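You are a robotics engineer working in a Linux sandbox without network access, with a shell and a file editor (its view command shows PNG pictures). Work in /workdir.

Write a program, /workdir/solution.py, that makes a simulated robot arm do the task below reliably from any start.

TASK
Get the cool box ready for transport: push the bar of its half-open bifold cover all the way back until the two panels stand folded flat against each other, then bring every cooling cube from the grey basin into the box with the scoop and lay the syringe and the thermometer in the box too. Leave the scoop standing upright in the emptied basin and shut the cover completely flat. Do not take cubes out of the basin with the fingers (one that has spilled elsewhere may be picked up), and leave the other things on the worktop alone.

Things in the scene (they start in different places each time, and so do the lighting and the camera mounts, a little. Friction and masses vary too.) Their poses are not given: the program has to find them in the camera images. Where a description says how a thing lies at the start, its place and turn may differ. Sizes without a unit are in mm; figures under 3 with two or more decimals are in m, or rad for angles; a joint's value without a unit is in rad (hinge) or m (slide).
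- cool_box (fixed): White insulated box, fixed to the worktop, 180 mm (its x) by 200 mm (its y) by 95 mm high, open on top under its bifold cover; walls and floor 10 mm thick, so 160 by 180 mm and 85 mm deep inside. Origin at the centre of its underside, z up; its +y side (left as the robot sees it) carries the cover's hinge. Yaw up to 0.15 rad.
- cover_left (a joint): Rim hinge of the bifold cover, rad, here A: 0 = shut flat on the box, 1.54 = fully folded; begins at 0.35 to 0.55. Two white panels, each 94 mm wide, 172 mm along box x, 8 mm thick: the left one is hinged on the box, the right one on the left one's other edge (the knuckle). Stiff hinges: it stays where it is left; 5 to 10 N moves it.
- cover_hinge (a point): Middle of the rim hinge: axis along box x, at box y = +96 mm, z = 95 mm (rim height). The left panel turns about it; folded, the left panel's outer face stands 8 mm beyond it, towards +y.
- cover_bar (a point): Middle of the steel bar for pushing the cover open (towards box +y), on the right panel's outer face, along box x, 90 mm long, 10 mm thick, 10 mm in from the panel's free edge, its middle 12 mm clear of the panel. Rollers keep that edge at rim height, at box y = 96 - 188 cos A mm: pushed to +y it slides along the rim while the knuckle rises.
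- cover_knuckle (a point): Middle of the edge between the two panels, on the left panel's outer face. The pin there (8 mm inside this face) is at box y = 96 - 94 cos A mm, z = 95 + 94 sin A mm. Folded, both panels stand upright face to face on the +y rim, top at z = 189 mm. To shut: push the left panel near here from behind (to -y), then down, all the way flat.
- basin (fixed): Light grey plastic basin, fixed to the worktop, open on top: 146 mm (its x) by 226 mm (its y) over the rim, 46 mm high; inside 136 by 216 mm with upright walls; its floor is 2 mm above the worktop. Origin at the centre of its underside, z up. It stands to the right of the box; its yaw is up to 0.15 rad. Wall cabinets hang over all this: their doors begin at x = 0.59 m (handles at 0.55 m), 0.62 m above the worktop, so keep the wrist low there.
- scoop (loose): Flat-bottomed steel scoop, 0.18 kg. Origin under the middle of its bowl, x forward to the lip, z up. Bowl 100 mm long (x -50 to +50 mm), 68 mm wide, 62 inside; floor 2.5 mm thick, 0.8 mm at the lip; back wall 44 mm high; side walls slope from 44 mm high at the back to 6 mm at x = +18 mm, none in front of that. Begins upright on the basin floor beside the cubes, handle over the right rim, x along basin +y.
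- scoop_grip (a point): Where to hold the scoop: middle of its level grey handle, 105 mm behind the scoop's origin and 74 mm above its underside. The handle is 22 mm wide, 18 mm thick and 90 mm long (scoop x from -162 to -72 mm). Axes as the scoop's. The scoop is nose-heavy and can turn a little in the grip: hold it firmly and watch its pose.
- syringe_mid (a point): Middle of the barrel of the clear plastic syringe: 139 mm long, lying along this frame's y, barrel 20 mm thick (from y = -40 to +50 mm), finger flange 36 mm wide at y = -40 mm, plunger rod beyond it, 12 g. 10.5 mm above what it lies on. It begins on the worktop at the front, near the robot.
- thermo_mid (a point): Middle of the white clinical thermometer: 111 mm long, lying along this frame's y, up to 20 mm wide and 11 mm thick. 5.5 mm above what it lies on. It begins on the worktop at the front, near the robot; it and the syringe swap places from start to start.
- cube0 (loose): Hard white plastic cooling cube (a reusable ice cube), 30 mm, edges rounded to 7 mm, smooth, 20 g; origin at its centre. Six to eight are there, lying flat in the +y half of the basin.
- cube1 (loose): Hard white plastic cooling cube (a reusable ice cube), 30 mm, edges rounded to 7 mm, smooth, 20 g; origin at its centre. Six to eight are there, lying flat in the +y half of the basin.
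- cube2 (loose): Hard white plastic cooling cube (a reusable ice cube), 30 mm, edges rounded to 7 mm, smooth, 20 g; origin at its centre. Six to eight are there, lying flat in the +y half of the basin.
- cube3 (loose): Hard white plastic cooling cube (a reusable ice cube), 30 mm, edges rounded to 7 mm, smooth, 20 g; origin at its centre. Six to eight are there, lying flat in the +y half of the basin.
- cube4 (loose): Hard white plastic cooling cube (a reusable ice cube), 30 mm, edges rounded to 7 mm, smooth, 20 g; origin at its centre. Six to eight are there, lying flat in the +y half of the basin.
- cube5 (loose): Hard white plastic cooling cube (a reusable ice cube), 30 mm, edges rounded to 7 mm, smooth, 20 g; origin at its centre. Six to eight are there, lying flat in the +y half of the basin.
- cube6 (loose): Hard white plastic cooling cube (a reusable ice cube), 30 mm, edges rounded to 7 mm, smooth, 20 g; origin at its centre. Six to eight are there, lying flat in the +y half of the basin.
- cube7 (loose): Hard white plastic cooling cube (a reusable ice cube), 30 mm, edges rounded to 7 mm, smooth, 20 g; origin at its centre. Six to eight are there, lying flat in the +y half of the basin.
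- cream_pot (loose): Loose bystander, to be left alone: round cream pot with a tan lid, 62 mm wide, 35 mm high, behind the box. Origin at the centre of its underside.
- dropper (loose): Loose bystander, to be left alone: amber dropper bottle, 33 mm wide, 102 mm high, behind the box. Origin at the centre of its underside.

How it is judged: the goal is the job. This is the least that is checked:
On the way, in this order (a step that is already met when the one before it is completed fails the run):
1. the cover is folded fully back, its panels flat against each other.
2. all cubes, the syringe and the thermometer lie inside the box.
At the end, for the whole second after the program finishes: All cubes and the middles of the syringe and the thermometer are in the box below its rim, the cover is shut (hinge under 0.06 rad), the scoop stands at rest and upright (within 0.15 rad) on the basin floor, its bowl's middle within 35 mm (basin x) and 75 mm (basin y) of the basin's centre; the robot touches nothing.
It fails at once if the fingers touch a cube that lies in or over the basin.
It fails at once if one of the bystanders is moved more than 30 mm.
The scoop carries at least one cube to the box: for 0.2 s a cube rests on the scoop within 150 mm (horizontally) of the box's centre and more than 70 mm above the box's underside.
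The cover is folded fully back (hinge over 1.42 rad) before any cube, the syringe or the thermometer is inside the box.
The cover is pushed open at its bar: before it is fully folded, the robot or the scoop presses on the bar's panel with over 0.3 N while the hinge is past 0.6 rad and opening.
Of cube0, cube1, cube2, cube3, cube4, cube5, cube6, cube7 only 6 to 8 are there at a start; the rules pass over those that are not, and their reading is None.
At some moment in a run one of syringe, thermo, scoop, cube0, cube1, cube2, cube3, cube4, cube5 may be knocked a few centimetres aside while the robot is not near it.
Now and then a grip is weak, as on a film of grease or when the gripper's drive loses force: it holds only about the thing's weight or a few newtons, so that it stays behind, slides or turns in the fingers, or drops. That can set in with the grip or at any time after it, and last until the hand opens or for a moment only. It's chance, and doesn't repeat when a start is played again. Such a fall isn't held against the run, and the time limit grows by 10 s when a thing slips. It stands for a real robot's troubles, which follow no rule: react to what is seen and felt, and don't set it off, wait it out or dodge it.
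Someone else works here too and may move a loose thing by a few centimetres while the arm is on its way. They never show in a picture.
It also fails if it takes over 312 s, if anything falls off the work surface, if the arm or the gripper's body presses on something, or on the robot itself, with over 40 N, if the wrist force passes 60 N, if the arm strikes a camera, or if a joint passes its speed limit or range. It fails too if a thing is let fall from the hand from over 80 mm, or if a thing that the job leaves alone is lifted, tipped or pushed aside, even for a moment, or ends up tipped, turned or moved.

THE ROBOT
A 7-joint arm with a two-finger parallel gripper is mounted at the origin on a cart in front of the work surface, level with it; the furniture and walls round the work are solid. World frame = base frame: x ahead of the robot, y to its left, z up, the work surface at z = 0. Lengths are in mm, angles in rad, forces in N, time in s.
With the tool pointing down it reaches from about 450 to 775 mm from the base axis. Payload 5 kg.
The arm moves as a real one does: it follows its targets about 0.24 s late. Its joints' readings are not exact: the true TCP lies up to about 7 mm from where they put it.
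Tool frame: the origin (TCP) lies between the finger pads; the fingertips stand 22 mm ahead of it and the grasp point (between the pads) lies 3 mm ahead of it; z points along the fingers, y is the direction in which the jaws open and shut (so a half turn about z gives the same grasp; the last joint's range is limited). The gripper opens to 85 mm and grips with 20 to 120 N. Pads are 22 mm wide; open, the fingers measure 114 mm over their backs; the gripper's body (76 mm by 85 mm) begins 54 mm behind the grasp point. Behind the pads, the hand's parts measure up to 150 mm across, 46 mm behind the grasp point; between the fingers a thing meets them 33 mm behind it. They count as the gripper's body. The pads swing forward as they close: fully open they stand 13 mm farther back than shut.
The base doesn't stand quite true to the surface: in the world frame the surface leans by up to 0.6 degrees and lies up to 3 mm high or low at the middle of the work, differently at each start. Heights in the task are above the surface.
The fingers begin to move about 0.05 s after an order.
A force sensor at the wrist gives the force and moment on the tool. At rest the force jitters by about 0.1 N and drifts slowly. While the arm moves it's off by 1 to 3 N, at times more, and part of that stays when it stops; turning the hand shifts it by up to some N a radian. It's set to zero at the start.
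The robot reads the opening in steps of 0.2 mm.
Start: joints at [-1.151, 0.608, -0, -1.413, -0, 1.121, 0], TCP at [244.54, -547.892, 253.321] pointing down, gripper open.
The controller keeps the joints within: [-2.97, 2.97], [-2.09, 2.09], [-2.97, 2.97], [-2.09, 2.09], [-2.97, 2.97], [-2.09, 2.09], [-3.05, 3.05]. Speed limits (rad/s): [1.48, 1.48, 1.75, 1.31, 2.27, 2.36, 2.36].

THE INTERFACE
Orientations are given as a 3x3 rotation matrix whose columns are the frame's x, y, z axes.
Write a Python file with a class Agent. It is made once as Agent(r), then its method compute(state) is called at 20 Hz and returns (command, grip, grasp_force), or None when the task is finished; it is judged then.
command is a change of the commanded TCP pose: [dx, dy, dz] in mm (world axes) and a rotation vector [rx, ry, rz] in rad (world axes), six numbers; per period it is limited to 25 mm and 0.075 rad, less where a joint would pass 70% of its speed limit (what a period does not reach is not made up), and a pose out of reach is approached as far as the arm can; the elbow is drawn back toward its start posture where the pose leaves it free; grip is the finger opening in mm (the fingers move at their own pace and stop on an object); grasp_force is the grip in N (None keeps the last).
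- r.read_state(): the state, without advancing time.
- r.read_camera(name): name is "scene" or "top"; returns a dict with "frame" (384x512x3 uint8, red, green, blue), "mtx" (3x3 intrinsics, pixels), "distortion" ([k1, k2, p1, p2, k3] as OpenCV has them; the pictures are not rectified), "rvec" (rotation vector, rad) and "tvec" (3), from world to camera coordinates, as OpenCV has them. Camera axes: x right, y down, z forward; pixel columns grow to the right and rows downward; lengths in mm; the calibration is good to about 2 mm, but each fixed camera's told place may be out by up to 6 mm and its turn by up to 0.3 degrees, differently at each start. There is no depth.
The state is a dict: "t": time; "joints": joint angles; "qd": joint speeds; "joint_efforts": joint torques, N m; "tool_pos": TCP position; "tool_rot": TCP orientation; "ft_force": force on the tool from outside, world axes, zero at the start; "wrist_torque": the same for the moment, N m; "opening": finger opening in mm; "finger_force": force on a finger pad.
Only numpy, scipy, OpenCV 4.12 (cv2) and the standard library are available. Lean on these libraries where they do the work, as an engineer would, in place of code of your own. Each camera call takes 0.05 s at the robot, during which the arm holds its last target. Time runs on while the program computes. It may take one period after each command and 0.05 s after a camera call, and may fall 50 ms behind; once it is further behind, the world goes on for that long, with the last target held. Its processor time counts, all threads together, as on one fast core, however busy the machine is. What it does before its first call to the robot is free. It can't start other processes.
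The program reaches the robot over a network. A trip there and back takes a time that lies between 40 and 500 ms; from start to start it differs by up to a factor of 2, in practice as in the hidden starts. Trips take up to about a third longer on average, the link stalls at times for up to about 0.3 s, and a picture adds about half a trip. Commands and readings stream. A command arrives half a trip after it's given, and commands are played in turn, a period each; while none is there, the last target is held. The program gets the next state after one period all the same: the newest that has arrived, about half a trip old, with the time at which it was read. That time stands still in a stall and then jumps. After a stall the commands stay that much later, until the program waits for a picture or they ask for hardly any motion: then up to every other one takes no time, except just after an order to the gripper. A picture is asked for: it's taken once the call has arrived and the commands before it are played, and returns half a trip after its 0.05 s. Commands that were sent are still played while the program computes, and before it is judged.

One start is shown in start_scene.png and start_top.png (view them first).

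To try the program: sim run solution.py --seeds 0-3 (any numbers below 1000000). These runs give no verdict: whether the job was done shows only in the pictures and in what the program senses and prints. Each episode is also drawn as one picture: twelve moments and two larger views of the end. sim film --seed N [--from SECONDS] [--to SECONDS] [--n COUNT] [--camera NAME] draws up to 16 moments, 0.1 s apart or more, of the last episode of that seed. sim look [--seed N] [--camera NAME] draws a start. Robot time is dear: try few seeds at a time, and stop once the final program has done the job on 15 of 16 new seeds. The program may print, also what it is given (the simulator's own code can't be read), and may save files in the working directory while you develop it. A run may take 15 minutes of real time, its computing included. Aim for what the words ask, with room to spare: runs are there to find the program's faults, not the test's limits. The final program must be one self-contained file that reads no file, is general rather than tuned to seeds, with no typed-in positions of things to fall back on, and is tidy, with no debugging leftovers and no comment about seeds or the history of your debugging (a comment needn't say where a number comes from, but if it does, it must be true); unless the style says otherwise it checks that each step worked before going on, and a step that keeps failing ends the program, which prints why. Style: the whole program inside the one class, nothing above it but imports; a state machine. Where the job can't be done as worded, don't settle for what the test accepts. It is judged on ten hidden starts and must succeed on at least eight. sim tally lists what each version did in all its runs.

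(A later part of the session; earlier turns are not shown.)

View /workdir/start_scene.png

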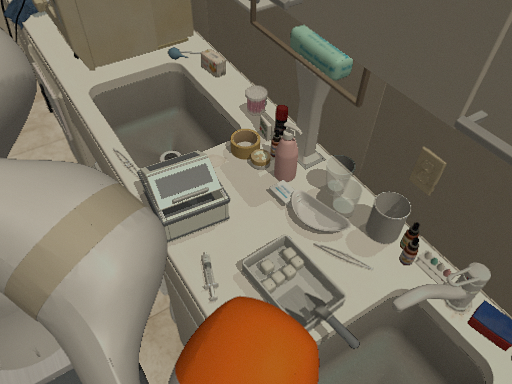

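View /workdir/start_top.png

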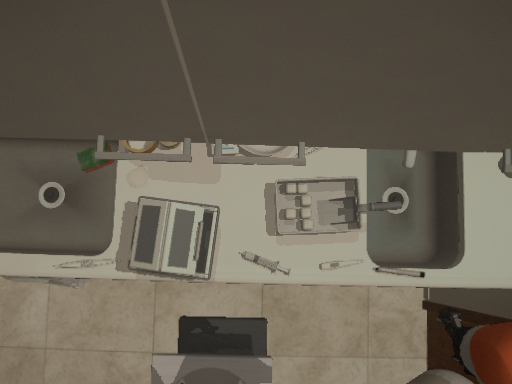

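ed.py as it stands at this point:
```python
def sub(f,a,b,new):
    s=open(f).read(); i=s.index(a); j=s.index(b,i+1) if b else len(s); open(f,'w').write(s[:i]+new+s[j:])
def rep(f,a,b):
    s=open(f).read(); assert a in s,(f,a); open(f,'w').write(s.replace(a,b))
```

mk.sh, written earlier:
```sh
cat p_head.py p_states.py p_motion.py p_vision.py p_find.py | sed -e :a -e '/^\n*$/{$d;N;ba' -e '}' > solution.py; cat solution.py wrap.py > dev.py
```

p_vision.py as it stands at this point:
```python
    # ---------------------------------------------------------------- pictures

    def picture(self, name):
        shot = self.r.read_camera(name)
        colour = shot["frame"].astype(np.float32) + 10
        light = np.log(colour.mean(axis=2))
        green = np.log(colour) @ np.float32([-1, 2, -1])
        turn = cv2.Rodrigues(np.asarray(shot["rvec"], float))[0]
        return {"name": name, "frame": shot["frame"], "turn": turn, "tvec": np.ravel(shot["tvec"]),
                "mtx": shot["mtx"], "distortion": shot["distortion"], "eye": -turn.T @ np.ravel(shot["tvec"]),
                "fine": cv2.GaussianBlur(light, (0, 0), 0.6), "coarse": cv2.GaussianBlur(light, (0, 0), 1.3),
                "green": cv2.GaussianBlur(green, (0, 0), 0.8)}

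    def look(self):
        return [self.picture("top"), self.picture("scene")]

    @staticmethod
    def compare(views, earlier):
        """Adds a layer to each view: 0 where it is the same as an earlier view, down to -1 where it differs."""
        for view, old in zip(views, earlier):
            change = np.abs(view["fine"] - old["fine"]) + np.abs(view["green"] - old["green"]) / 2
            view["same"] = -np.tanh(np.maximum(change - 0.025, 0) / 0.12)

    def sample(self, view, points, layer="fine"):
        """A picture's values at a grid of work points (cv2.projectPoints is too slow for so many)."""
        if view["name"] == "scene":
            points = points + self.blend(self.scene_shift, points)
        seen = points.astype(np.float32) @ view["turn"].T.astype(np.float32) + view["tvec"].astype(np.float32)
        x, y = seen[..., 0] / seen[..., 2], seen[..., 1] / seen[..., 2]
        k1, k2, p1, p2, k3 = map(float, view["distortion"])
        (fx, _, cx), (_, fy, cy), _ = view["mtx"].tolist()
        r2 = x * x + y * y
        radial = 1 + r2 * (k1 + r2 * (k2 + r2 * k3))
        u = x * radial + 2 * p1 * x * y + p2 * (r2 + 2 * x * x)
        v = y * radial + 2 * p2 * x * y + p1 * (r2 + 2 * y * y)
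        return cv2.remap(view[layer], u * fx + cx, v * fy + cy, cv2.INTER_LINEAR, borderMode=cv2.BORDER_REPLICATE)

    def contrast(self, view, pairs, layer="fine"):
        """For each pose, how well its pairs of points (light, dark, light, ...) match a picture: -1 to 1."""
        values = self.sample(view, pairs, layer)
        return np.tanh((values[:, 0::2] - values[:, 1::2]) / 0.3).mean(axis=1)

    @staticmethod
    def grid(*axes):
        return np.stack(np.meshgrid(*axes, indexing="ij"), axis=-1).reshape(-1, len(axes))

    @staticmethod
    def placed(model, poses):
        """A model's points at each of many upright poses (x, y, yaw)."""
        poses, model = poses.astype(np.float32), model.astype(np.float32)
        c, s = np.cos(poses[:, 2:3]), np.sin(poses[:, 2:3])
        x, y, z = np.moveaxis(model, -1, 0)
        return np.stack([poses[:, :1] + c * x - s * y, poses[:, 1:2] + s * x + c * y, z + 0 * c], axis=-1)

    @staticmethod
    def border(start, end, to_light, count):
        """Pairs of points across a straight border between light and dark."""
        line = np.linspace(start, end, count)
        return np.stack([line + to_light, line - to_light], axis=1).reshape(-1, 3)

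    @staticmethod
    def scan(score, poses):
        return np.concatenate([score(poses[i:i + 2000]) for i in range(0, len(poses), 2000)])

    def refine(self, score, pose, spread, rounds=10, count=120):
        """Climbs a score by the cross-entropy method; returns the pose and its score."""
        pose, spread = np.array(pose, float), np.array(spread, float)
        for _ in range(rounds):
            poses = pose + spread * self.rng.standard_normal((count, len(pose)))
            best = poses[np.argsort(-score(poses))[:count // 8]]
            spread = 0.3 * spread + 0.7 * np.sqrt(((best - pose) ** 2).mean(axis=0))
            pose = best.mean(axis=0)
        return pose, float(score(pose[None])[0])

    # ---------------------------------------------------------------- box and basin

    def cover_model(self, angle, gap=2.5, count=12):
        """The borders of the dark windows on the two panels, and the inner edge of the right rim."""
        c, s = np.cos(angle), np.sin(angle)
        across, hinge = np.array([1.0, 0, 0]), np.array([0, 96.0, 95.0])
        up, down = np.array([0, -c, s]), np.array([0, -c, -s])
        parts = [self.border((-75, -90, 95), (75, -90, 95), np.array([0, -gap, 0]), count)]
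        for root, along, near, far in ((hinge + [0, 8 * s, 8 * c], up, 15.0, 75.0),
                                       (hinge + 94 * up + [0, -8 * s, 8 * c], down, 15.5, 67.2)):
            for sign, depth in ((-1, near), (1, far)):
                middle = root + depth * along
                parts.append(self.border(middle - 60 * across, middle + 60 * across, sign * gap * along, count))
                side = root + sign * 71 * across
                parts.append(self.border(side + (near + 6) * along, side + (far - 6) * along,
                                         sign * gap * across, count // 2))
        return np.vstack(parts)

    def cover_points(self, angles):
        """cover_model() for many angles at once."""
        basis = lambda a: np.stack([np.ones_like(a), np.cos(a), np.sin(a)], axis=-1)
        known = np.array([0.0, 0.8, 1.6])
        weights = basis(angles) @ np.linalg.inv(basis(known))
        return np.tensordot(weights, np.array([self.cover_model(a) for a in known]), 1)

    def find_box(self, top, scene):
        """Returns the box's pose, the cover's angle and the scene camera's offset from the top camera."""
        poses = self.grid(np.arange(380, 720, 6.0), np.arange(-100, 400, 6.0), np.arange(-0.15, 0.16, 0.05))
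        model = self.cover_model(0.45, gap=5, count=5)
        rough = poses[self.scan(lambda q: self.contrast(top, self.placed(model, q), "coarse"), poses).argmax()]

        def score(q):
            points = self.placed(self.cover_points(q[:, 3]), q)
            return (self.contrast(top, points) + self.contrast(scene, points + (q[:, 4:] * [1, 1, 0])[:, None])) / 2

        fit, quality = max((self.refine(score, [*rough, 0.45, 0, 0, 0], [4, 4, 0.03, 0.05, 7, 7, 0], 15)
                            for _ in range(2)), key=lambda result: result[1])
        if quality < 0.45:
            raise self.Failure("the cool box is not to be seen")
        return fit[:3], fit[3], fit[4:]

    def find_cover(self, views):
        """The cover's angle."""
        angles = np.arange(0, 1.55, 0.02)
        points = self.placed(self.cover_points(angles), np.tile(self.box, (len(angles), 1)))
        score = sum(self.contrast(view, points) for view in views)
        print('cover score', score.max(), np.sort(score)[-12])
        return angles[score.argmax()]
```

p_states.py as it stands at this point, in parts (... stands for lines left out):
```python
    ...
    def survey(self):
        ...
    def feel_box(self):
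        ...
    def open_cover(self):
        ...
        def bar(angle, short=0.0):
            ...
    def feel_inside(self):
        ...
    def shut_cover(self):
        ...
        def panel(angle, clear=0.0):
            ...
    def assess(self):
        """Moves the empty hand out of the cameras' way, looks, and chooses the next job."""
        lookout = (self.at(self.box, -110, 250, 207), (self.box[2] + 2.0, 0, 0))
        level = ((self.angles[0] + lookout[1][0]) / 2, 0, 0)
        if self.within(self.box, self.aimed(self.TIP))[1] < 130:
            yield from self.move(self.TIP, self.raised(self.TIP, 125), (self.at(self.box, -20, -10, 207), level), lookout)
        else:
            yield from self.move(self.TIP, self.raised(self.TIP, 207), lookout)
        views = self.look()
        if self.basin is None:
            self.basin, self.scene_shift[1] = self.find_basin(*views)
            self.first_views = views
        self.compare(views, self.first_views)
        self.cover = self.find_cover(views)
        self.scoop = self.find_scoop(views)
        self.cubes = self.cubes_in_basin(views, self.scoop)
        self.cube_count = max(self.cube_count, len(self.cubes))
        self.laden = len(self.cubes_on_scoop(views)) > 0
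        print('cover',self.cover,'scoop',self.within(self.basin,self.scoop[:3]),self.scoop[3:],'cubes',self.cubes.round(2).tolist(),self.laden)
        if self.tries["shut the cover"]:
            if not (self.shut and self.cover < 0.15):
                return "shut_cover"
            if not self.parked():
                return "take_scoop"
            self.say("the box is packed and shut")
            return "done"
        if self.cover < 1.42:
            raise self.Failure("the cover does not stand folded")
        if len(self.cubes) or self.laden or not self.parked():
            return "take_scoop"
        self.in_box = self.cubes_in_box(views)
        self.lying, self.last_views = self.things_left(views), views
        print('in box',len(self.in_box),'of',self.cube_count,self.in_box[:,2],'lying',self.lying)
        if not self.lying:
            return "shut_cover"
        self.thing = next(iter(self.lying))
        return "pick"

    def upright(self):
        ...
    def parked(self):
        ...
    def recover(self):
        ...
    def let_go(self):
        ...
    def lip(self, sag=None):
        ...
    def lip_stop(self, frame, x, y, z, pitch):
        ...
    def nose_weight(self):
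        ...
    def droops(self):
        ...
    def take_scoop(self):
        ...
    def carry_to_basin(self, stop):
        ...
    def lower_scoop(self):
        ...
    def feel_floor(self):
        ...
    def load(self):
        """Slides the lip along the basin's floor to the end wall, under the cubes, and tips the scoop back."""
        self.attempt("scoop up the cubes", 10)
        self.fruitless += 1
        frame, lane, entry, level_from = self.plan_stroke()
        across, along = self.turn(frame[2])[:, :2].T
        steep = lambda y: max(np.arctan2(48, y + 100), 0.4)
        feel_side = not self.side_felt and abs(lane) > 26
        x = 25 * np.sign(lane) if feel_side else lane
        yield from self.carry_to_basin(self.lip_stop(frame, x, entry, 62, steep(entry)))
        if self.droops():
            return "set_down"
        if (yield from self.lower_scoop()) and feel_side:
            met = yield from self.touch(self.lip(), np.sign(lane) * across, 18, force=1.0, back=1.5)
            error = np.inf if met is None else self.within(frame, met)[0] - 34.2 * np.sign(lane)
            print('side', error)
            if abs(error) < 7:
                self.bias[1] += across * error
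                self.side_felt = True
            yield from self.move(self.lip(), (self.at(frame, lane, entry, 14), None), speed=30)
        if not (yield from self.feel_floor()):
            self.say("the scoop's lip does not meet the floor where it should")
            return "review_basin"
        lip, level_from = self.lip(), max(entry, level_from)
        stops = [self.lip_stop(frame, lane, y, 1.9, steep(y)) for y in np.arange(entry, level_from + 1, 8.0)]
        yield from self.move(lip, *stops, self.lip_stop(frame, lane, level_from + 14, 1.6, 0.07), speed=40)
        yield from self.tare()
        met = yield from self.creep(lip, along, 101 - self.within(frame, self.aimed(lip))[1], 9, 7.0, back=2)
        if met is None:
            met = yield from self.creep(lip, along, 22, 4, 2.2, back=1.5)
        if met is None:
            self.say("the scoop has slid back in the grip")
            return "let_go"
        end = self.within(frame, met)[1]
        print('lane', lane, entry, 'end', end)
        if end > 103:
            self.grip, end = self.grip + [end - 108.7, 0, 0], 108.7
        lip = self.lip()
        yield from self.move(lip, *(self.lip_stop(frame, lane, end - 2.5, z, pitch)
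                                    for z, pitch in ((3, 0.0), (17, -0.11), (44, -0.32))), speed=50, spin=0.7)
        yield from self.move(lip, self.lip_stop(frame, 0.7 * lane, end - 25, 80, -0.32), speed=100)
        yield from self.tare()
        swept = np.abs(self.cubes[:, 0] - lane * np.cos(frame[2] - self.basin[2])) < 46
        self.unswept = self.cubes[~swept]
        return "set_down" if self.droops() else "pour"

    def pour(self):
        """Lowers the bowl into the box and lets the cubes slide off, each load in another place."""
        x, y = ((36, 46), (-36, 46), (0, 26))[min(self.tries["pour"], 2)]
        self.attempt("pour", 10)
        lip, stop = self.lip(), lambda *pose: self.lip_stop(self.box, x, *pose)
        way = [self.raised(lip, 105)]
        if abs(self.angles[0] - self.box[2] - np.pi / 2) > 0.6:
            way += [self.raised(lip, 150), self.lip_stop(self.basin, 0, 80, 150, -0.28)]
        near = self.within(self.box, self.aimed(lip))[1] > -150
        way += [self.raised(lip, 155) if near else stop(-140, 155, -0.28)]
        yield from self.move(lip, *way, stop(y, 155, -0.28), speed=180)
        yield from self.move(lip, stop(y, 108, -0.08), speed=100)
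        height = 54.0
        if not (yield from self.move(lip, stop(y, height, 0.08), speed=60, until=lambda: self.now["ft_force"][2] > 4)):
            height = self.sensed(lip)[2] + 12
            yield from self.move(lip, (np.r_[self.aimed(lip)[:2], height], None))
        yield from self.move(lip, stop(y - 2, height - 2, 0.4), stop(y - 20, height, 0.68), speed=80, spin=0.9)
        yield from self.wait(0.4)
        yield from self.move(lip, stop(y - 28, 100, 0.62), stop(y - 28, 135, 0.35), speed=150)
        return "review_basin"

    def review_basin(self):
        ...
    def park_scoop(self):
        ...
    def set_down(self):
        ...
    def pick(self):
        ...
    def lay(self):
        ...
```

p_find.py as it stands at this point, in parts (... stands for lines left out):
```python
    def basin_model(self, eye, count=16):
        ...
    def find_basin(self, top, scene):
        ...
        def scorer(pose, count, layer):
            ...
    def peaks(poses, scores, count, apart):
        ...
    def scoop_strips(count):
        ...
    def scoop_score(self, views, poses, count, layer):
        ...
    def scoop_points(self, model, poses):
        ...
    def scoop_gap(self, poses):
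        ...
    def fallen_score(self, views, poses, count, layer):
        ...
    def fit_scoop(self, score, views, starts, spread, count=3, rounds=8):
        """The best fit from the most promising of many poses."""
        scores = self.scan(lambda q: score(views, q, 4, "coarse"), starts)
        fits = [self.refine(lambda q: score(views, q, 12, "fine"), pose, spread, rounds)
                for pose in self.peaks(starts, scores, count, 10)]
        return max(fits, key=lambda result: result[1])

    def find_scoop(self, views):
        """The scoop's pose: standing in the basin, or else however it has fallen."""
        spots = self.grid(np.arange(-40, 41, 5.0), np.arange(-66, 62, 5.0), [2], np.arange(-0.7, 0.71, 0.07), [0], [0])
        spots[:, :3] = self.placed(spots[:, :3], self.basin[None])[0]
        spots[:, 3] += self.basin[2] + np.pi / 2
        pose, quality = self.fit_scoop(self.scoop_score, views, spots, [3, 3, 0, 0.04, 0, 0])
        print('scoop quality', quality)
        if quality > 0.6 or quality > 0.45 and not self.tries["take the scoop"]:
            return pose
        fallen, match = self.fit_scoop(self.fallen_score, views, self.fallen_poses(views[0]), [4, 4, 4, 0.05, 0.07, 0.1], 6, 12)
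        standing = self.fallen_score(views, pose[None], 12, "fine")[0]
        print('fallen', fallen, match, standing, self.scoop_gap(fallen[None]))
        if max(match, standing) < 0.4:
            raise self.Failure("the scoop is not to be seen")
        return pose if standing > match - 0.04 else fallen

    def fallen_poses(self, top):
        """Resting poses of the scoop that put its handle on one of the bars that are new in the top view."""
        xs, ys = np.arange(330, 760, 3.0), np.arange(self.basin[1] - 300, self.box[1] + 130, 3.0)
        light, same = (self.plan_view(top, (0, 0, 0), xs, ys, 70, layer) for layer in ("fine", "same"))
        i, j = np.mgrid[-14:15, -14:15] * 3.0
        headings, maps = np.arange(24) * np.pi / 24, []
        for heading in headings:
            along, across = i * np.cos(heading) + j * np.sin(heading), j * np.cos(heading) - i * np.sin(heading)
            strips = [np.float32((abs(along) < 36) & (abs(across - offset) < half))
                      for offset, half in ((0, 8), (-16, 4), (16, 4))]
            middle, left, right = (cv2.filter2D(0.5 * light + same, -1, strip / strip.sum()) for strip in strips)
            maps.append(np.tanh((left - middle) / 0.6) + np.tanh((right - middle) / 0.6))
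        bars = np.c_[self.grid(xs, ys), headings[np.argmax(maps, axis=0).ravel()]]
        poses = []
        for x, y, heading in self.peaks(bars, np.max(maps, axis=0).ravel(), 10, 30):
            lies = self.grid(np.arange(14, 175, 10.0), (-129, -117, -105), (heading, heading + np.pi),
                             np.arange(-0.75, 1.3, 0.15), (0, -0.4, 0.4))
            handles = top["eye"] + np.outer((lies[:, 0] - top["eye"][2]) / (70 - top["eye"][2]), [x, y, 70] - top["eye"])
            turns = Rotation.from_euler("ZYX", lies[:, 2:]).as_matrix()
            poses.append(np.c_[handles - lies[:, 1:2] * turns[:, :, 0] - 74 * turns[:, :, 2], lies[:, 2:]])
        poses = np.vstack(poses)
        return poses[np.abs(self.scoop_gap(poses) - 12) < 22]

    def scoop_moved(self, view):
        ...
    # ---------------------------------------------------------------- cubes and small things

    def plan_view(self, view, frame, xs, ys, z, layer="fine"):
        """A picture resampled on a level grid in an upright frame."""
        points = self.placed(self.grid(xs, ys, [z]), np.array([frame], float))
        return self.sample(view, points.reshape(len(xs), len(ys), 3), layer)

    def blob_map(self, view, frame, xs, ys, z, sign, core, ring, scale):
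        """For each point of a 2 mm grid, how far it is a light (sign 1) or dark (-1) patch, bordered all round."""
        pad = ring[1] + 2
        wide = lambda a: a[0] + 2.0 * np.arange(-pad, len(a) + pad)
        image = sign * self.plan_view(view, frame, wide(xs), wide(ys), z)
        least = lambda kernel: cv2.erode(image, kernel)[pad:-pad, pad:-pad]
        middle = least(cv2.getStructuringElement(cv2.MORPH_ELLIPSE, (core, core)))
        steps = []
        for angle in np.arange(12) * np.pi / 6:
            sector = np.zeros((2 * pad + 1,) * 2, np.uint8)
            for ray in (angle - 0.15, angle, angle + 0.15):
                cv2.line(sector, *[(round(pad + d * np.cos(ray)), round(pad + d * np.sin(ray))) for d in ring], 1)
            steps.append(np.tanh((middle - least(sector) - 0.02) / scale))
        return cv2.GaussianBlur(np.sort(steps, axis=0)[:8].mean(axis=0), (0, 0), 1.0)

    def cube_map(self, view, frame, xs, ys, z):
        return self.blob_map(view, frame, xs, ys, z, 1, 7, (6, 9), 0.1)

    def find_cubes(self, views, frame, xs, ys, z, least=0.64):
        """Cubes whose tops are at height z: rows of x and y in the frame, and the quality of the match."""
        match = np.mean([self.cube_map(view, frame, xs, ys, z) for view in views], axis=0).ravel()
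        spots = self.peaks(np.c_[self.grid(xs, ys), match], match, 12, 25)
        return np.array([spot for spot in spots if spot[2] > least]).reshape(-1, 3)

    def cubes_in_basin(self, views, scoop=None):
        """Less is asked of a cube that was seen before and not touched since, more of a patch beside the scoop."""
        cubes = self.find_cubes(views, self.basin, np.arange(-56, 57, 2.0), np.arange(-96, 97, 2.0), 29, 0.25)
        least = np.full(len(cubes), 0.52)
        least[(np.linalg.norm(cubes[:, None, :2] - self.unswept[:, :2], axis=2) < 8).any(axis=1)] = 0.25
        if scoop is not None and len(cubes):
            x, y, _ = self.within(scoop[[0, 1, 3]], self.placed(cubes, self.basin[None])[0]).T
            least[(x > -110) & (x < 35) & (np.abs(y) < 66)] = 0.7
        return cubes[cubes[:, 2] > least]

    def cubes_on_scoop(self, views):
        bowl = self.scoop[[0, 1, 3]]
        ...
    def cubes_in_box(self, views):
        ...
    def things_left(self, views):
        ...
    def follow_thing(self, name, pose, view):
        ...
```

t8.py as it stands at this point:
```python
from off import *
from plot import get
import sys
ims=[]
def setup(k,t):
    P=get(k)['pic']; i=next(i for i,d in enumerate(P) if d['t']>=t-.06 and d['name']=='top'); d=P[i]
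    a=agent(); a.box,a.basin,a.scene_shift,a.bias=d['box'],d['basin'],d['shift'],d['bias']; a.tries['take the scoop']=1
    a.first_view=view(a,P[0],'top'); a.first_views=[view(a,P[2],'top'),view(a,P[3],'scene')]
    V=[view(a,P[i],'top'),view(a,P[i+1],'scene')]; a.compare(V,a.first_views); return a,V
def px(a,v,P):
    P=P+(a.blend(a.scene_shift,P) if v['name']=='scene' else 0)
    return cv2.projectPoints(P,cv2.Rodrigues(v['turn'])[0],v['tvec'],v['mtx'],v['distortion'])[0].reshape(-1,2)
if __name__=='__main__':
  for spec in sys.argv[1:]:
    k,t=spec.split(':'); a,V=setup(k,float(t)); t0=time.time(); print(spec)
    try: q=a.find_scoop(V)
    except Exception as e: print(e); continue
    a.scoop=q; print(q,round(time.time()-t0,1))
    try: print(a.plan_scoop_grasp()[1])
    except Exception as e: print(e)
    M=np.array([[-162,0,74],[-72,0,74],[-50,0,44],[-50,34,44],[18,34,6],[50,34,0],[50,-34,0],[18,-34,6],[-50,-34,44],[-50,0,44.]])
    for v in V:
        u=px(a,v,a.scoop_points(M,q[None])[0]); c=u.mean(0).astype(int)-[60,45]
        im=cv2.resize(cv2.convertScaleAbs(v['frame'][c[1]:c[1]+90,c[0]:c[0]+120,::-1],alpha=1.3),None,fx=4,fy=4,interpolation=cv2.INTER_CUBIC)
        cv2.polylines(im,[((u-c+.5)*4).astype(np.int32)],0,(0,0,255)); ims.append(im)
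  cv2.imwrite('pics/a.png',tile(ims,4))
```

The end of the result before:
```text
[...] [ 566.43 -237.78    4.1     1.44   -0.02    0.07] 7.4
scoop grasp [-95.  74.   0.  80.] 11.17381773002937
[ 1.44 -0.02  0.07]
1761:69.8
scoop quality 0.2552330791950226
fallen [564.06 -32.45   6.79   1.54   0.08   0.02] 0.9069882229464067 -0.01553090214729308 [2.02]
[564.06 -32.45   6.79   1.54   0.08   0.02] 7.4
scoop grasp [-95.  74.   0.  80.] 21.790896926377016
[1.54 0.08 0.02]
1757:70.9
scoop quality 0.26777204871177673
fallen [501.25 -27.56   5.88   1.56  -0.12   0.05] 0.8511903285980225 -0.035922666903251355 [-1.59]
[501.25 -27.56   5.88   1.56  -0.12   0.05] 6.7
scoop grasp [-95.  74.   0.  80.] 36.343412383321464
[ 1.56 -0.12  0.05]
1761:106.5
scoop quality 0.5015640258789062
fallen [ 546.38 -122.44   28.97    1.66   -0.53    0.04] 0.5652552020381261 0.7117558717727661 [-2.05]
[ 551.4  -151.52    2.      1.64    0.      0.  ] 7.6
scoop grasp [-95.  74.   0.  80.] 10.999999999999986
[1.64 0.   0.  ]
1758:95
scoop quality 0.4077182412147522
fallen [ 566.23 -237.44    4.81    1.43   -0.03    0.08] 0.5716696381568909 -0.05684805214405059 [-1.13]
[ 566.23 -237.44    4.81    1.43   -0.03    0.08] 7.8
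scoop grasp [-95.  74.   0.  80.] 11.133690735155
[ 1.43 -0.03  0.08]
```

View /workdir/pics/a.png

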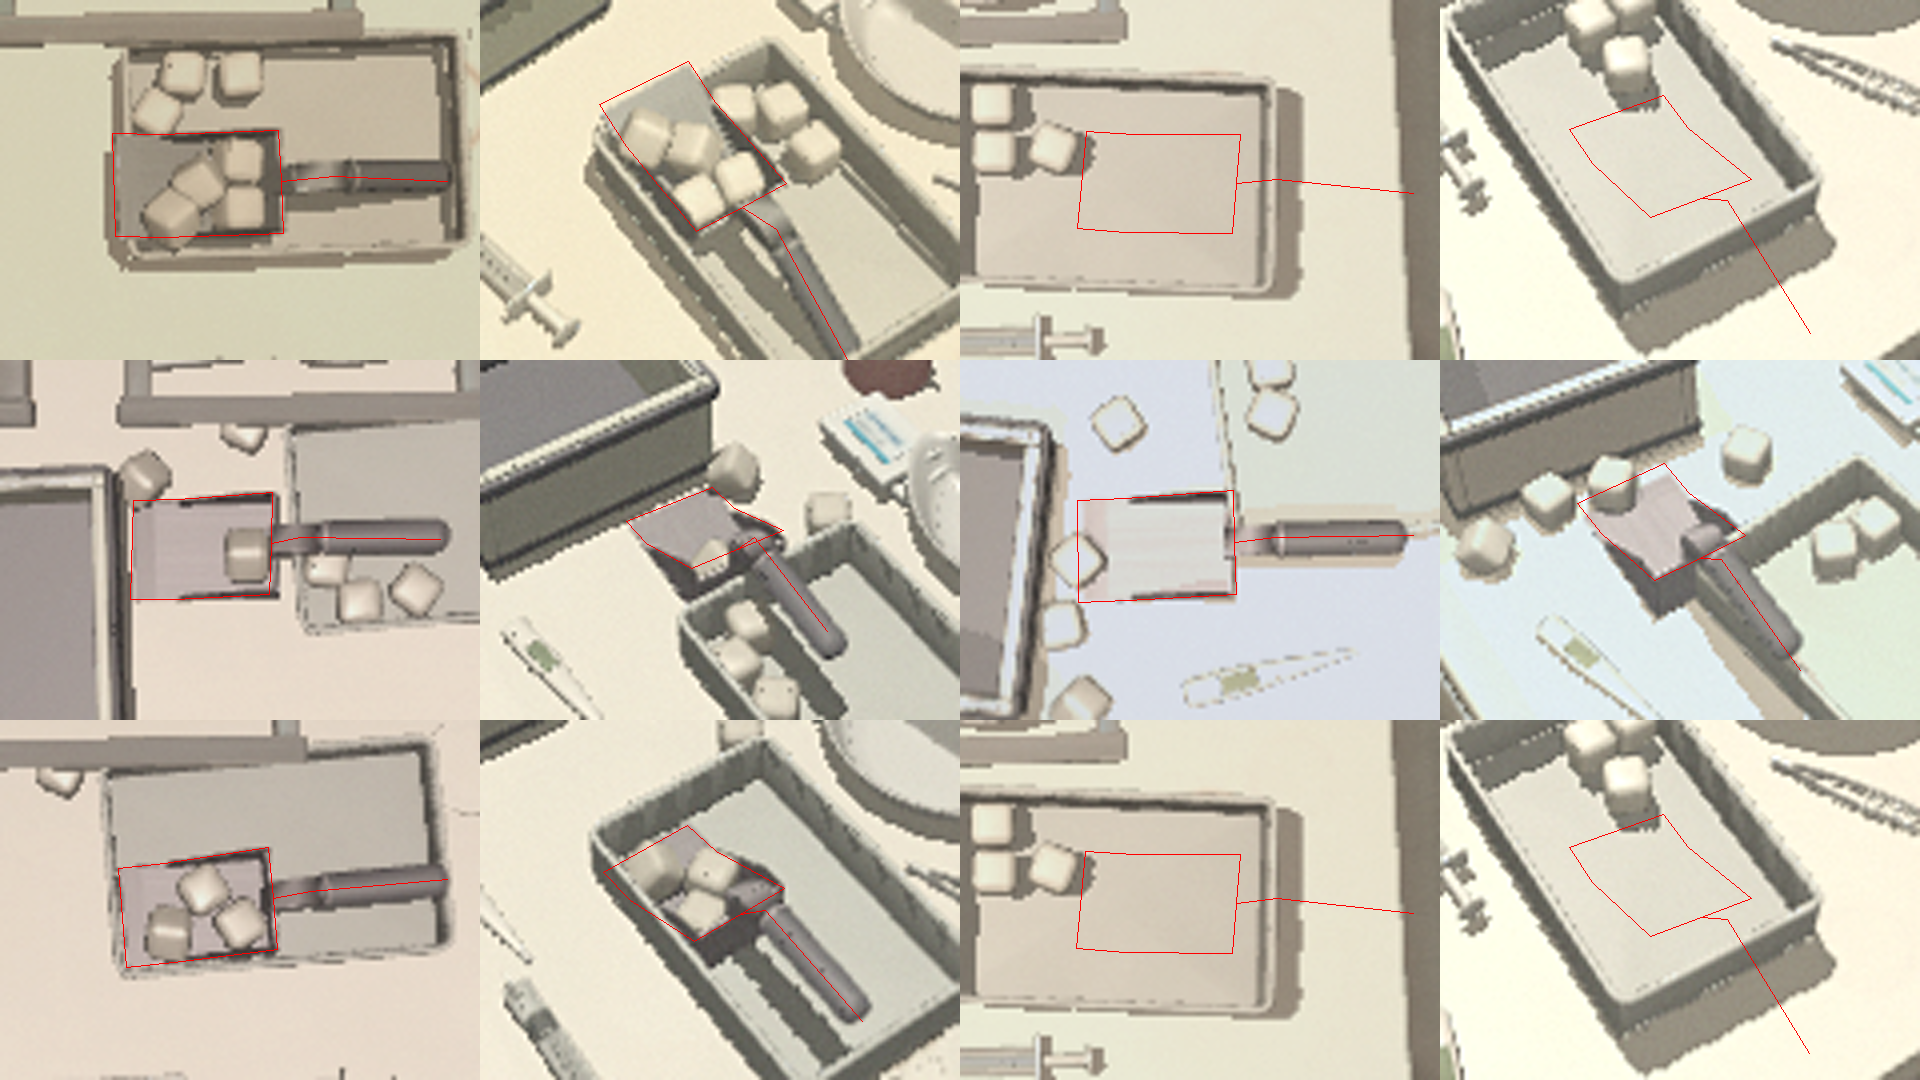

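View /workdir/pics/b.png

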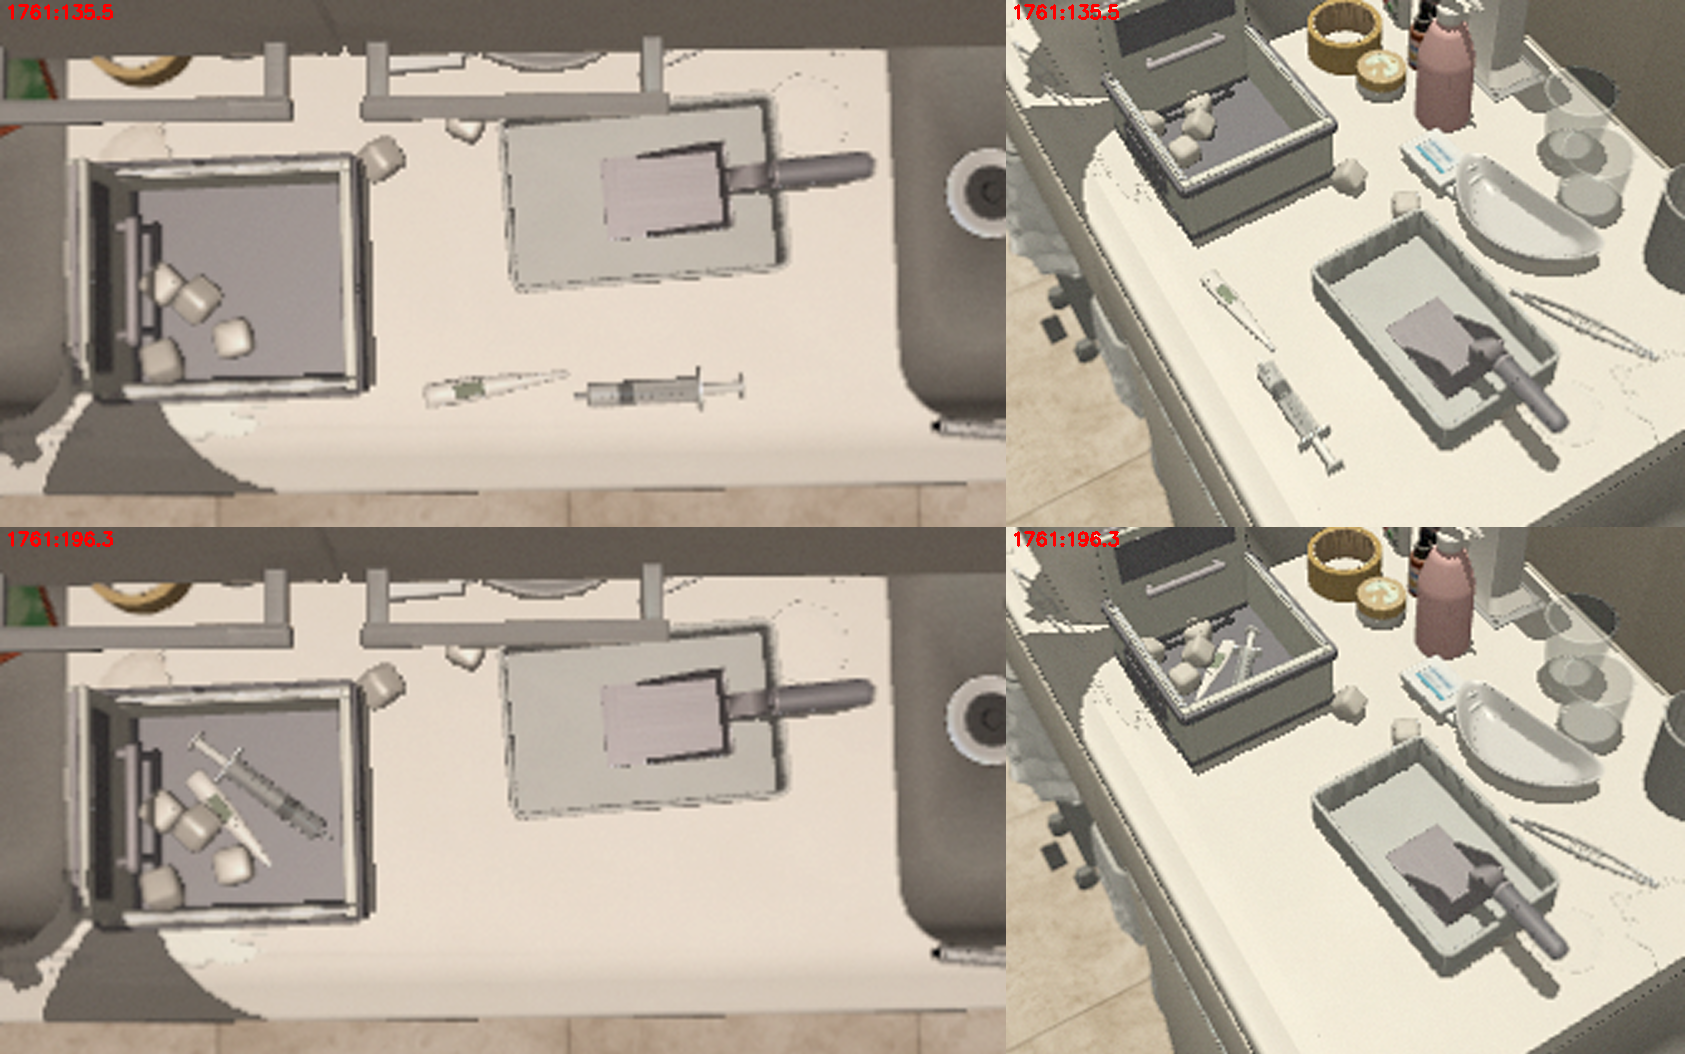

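```bash
cd /workdir; export OMP_NUM_THREADS=1; python3 - <<'E'
from ed import *
sub('p_vision.py','    @staticmethod\n    def compare(','    def contrast','''    def compare(self, views):
        """Adds two layers that run from 0 to -1 where a view has changed, or got darker, since the first look.

        The patch that the scoop has left uncovered does not count as a change.
        """
        ghost = self.scoop_points(self.grid((-175, 65), (-50, 50), (0, 90)), self.first_scoop[None])[0]
        for view, old in zip(views, self.first_views):
            darker = old["fine"] - view["fine"]
            hull = cv2.convexHull(np.column_stack(self.project(view, ghost)).astype(np.int32))
            change = np.where(cv2.fillConvexPoly(np.zeros_like(darker), hull, 1) > 0, darker,
                              np.abs(darker) + np.abs(view["green"] - old["green"]) / 2)
            view["same"], view["darker"] = (-np.tanh(np.maximum(a - 0.025, 0) / 0.12) for a in (change, darker))

    def project(self, view, points):
        """The pixels of work points (cv2.projectPoints is too slow for so many)."""
        if view["name"] == "scene":
            points = points + self.blend(self.scene_shift, points)
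        seen = points.astype(np.float32) @ view["turn"].T.astype(np.float32) + view["tvec"].astype(np.float32)
        x, y = seen[..., 0] / seen[..., 2], seen[..., 1] / seen[..., 2]
        k1, k2, p1, p2, k3 = map(float, view["distortion"])
        (fx, _, cx), (_, fy, cy), _ = view["mtx"].tolist()
        r2 = x * x + y * y
        radial = 1 + r2 * (k1 + r2 * (k2 + r2 * k3))
        u = x * radial + 2 * p1 * x * y + p2 * (r2 + 2 * x * x)
        v = y * radial + 2 * p2 * x * y + p1 * (r2 + 2 * y * y)
        return u * fx + cx, v * fy + cy

    def sample(self, view, points, layer="fine"):
        """A layer's values at a grid of work points."""
        return cv2.remap(view[layer], *self.project(view, points), cv2.INTER_LINEAR, borderMode=cv2.BORDER_REPLICATE)

''')
rep('p_states.py','''            self.first_views = views
        self.compare(views, self.first_views)
''','''            self.first_views, self.first_scoop = views, self.find_standing_scoop(views)[0]
        self.compare(views)
''')
sub('p_find.py','    def find_scoop','    def fallen_poses','''    def find_standing_scoop(self, views):
        """The best pose for the scoop standing on the basin's floor, and the quality of the match."""
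        spots = self.grid(np.arange(-40, 41, 5.0), np.arange(-66, 62, 5.0), [2], np.arange(-0.7, 0.71, 0.07), [0], [0])
        spots[:, :3] = self.placed(spots[:, :3], self.basin[None])[0]
        spots[:, 3] += self.basin[2] + np.pi / 2
        return self.fit_scoop(self.scoop_score, views, spots, [3, 3, 0, 0.04, 0, 0])

    def find_scoop(self, views):
        """The scoop's pose: standing in the basin, or else however it has fallen."""
        if views is self.first_views:
            return self.first_scoop
        standing, quality = self.find_standing_scoop(views)
        print('scoop quality', quality)
        if quality > 0.6:
            return standing
        score = lambda q: self.fallen_score(views, q, 12, "fine")
        pose, match = self.fit_scoop(self.fallen_score, views, self.fallen_poses(views[0]), [4, 4, 4, 0.05, 0.07, 0.1], 6, 12)
        print('fallen', pose, match, score(standing[None]), self.scoop_gap(pose[None]))
        if quality > 0.45 and max(quality, score(standing[None])[0]) > match - 0.04:
            return standing
        if match < 0.4:
            raise self.Failure("the scoop is not to be seen")
        if np.abs(pose[4:]).max() < 0.2 and pose[2] < 14:
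            level, level_match = self.refine(score, pose * [1, 1, 0, 1, 0, 0] + [0, 0, 1, 0, 0, 0], [4, 4, 0, 0.03, 0, 0])
            print('level', level, level_match)
            if level_match > match - 0.08:
                return level
        return pose

''')
sub('p_find.py','    def cube_map','    def find_cubes','''    def cube_map(self, view, frame, xs, ys, z):
        """How much each point looks like a cube's top: a whole face, or the ridge of one that rests on an edge."""
        return np.maximum(self.blob_map(view, frame, xs, ys, z, 1, 7, (6, 9), 0.1),
                          0.85 * self.blob_map(view, frame, xs, ys, z, 1, 3, (5, 9), 0.15))

    def spill_map(self, views, xs, ys):
        """How much each point looks like a patch of a cube's size that has got darker, with no change round it."""
        maps = []
        for view in views:
            darker = -self.plan_view(view, (0, 0, 0), xs, ys, 17, "darker")
            inside = np.mean([cv2.dilate(darker, sector) for sector in self.sectors((4, 9))], axis=0)
            around = np.mean([cv2.erode(darker, sector) for sector in self.sectors((13, 16))], axis=0)
            maps.append(cv2.GaussianBlur(inside - around, (0, 0), 1.5))
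        return np.mean(maps, axis=0)

''')
sub('p_find.py','    def blob_map','    def cube_map','''    @staticmethod
    def sectors(ring):
        """Twelve kernels that together cover a ring between two radii."""
        middle = ring[1] + 2
        kernels = np.zeros((12, 2 * middle + 1, 2 * middle + 1), np.uint8)
        for kernel, angle in zip(kernels, np.arange(12) * np.pi / 6):
            for ray in (angle - 0.15, angle, angle + 0.15):
                cv2.line(kernel, *[(round(middle + d * np.cos(ray)), round(middle + d * np.sin(ray))) for d in ring], 1)
        return kernels

    def blob_map(self, view, frame, xs, ys, z, sign, core, ring, scale):
        """For each point of a 2 mm grid, how far it is a light (sign 1) or dark (-1) patch, bordered all round."""
        pad = ring[1] + 2
        wide = lambda a: a[0] + 2.0 * np.arange(-pad, len(a) + pad)
        image = sign * self.plan_view(view, frame, wide(xs), wide(ys), z)
        least = lambda kernel: cv2.erode(image, kernel)[pad:-pad, pad:-pad]
        middle = least(cv2.getStructuringElement(cv2.MORPH_ELLIPSE, (core, core)))
        steps = [np.tanh((middle - least(sector) - 0.02) / scale) for sector in self.sectors(ring)]
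        return cv2.GaussianBlur(np.sort(steps, axis=0)[:8].mean(axis=0), (0, 0), 1.0)

''')
s=open('t8.py').read().replace("V=[view(a,P[i],'top'),view(a,P[i+1],'scene')]; a.compare(V,a.first_views)","a.first_scoop=P[4]['scoop']; V=[view(a,P[i],'top'),view(a,P[i+1],'scene')]; a.compare(V)"); open('t8.py','w').write(s)
E
sh mk.sh; python3 t8.py 1756:64.5 1758:69.3 1761:69.8 1757:70.9 1761:106.5 1756:90.7
cat > t9.py <<'E'
from t8 import *
for k,t in (('1761',135.5),('1761',168.5),('1761',196.3),('1757',70.9),('1756',169.3),('1756',225.6),('1758',69.3)):
    a,V=setup(k,t); xs, ys = np.arange(330, 720, 2.0), np.arange(a.basin[1] - 230, a.box[1] + 160, 2.0)
    m=a.spill_map(V,xs,ys).ravel(); g=a.grid(xs,ys); m[~a.on_worktop(g,10)]=0
    print(k,t,[tuple(np.round(p,2).tolist()) for p in a.peaks(np.c_[g,m],m,5,28)])
    print('   box',[a.find_cubes([v],a.box,np.arange(-68,69,2.),np.arange(-78,79,2.),38,.4)[:,2] for v in V])
for k in ('1538','1539','1540','1541','1756','1761','1397'):
    P=get(k)['pic']
    for i,d in enumerate(P):
        if d['name']=='top' and d['basin'] is not None and (d['state']=='review_basin' or k=='1397' and i in(10,16,22)) and not(k=='1538' and i>7):
            a=agent(); a.box,a.basin,a.scene_shift=d['box'],d['basin'],d['shift']; V=[view(a,P[i],'top'),view(a,P[i+1],'scene')]
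            print(k,round(d['t']),a.find_cubes(V,a.basin,np.arange(-56,57,2.),np.arange(-96,97,2.),29,0.1)[:,2])
for i,o in enumerate(load()[:7]):
    a=agent(); T,S=view(a,o['top'],'top'),view(a,o['scene'],'scene')
    a.box,c,a.scene_shift[:]=a.find_box(T,S); a.basin,a.scene_shift[1]=a.find_basin(T,S); print(a.find_cubes([T,S],a.basin,np.arange(-56,57,2.),np.arange(-96,97,2.),29,0.1)[:,2])
E
python3 t9.py | grep -v ^basin
```

View /workdir/pics/a.png

```text
1756:64.5
scoop quality 0.33106690645217896
fallen [548.21 -97.65  25.55   1.61  -0.42  -0.05] 0.8598145246505737 [0.29] [1.61]
[548.21 -97.65  25.55   1.61  -0.42  -0.05] 7.4
scoop grasp [-95.   74.   -0.4  44. ] 9.699818937114202
[ 1.59 -0.02 -0.04]
1758:69.3
scoop quality 0.40840643644332886
fallen [547.63  89.88  53.68   1.43   0.79   0.26] 0.5249150161277595 [-0.03] [2.25]
[547.63  89.88  53.68   1.43   0.79   0.26] 7.3
scoop grasp [-95.   74.    0.4  60. ] 42.04445797279758
[1.32 0.4  0.2 ]
1761:69.8
scoop quality 0.2552330791950226
fallen [564.31 -32.12   5.79   1.55   0.07   0.01] 0.9094314575195312 [-0.16] [1.91]
level [565.35 -33.73   1.     1.57   0.     0.  ] 0.8587030172348022
[565.35 -33.73   1.     1.57   0.     0.  ] 7.1
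scoop grasp [-95.  74.   0.  80.] 10.0
[1.57 0.   0.  ]
1757:70.9
scoop quality 0.26777204871177673
fallen [501.25 -27.56   5.88   1.56  -0.12   0.05] 0.8511903285980225 [-0.1] [-1.59]
level [502.51 -26.63   1.     1.56   0.     0.  ] 0.8219107985496521
[502.51 -26.63   1.     1.56   0.     0.  ] 7.2
scoop grasp [-95.  74.   0.  80.] 29.60797938814008
[1.56 0.   0.  ]
1761:106.5
scoop quality 0.5015640258789062
fallen [ 548.   -144.27   31.56    1.65   -0.18    0.  ] 0.7033384979640376 [0.7] [-4.49]
[ 551.4  -151.52    2.      1.64    0.      0.  ] 7.9
scoop grasp [-95.  74.   0.  80.] 10.999999999999986
[1.64 0.   0.  ]
1756:90.7
scoop quality 0.621593713760376
[ 570.9  -190.47    2.      1.6     0.      0.  ] 0.6
scoop grasp [-95.  74.   0.  80.] 10.999999999999993
[1.6 0.  0. ]
1761 135.5 [(618.0, 4.33, 0.96), (602.0, -329.67, 0.79), (640.0, -57.67, 0.75), (368.0, 174.33, 0.73), (392.0, 190.33, 0.65)]
   box [array([0.97, 0.97, 0.86, 0.85, 0.6 , 0.51]), array([0.98, 0.93, 0.8 , 0.78, 0.7 , 0.66, 0.63, 0.62, 0.62, 0.61, 0.58, 0.42])]
1761 168.5 [(618.0, 4.33, 0.96), (602.0, -329.67, 0.79), (640.0, -57.67, 0.75), (608.0, -369.67, 0.63), (628.0, -343.67, 0.51)]
   box [array([0.97, 0.97, 0.86, 0.85, 0.59, 0.52, 0.47]), array([0.98, 0.93, 0.8 , 0.76, 0.7 , 0.67, 0.66, 0.65, 0.64, 0.63, 0.61, 0.6 ])]
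1761 196.3 [(618.0, 4.33, 0.96), (602.0, -329.67, 0.79), (640.0, -57.67, 0.75), (368.0, 176.33, 0.72), (396.0, 192.33, 0.64)]
   box [array([0.97, 0.97, 0.86, 0.86, 0.82, 0.75, 0.59, 0.51, 0.49, 0.41]), array([0.98, 0.93, 0.84, 0.8 , 0.79, 0.76, 0.73, 0.69, 0.68, 0.66, 0.64, 0.62])]
1757 70.9 [(400.0, 14.61, 0.89), (580.0, -15.39, 0.81), (476.0, -71.39, 0.72), (492.0, -179.39, 0.71), (448.0, 24.61, 0.71)]
   box [array([], dtype=float64), array([0.7 , 0.65, 0.63, 0.63, 0.57])]
1756 169.3 [(584.0, -301.52, 0.6), (582.0, -329.52, 0.31), (554.0, -333.52, 0.22), (608.0, -317.52, 0.21), (556.0, -297.52, 0.19)]
   box [array([0.99, 0.99, 0.98, 0.98, 0.95, 0.95, 0.93]), array([0.98, 0.98, 0.97, 0.97, 0.96, 0.92, 0.9 , 0.68, 0.65, 0.64, 0.64, 0.63])]
1756 225.6 [(584.0, -301.52, 0.6), (582.0, -329.52, 0.32), (554.0, -333.52, 0.22), (608.0, -317.52, 0.21), (556.0, -297.52, 0.2)]
   box [array([0.99, 0.98, 0.98, 0.95, 0.95, 0.95, 0.93, 0.81, 0.68, 0.63, 0.49, 0.48]), array([0.98, 0.98, 0.97, 0.96, 0.92, 0.9 , 0.86, 0.79, 0.74, 0.72, 0.64, 0.64])]
1758 69.3 [(546.0, -72.36, 0.63), (368.0, -120.36, 0.62), (568.0, -326.36, 0.58), (374.0, 165.64, 0.53), (388.0, -100.36, 0.53)]
   box [array([0.98, 0.97, 0.95, 0.91, 0.86, 0.77, 0.73, 0.67, 0.6 ]), array([0.94, 0.8 , 0.77, 0.76, 0.75, 0.73, 0.68, 0.65, 0.64, 0.59, 0.53])]
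1538 50 [0.99 0.98 0.95 0.82 0.67 0.64 0.6  0.34 0.31 0.31 0.22 0.19]
1538 56 [0.99 0.98 0.95 0.83 0.71 0.62 0.61 0.45 0.31 0.3  0.19 0.16]
1539 69 [0.97 0.97 0.96 0.2  0.19 0.18 0.18 0.13 0.12]
1539 93 [0.2  0.19 0.14 0.12]
1540 76 [0.93 0.86 0.3  0.26 0.2  0.16 0.14]
1540 101 [0.3  0.26 0.14 0.11]
1541 79 [0.91 0.91 0.84 0.3  0.27 0.17 0.13 0.12]
1541 104 [0.3  0.26 0.17 0.15]
1756 107 [0.97 0.97 0.96 0.7  0.69 0.65 0.2  0.18 0.13]
1756 133 [0.68 0.66 0.61 0.21 0.19 0.14]
1756 157 [0.2  0.19 0.14 0.12]
1761 86 [0.9  0.89 0.83 0.3  0.27 0.18 0.11]
1761 123 [0.3  0.27 0.18 0.15]
1397 71 [0.92 0.91 0.72 0.25 0.23 0.17 0.12 0.1 ]
1397 97 [0.25 0.24 0.11 0.11]
1397 123 [0.25 0.24 0.12 0.12]
[0.97 0.96 0.93 0.92 0.92 0.92 0.84 0.61 0.59 0.51 0.37 0.34]
[0.97 0.97 0.96 0.95 0.92 0.91 0.87 0.5  0.49 0.36 0.29 0.25]
[0.99 0.98 0.98 0.98 0.98 0.97 0.95 0.7  0.53 0.45 0.44 0.39]
[0.96 0.91 0.89 0.88 0.86 0.85 0.47 0.39 0.37 0.34 0.32 0.3 ]
[0.93 0.93 0.92 0.91 0.89 0.87 0.41 0.35 0.34 0.27 0.2  0.17]
[0.94 0.94 0.93 0.92 0.9  0.9  0.84 0.64 0.54 0.47 0.4  0.36]
[0.92 0.92 0.91 0.89 0.87 0.85 0.84 0.78 0.47 0.37 0.35 0.23]
numpy/_core/_methods.py:134: RuntimeWarning: overflow encountered in reduce
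  ret = umr_sum(arr, axis, dtype, out, keepdims, where=where)
```

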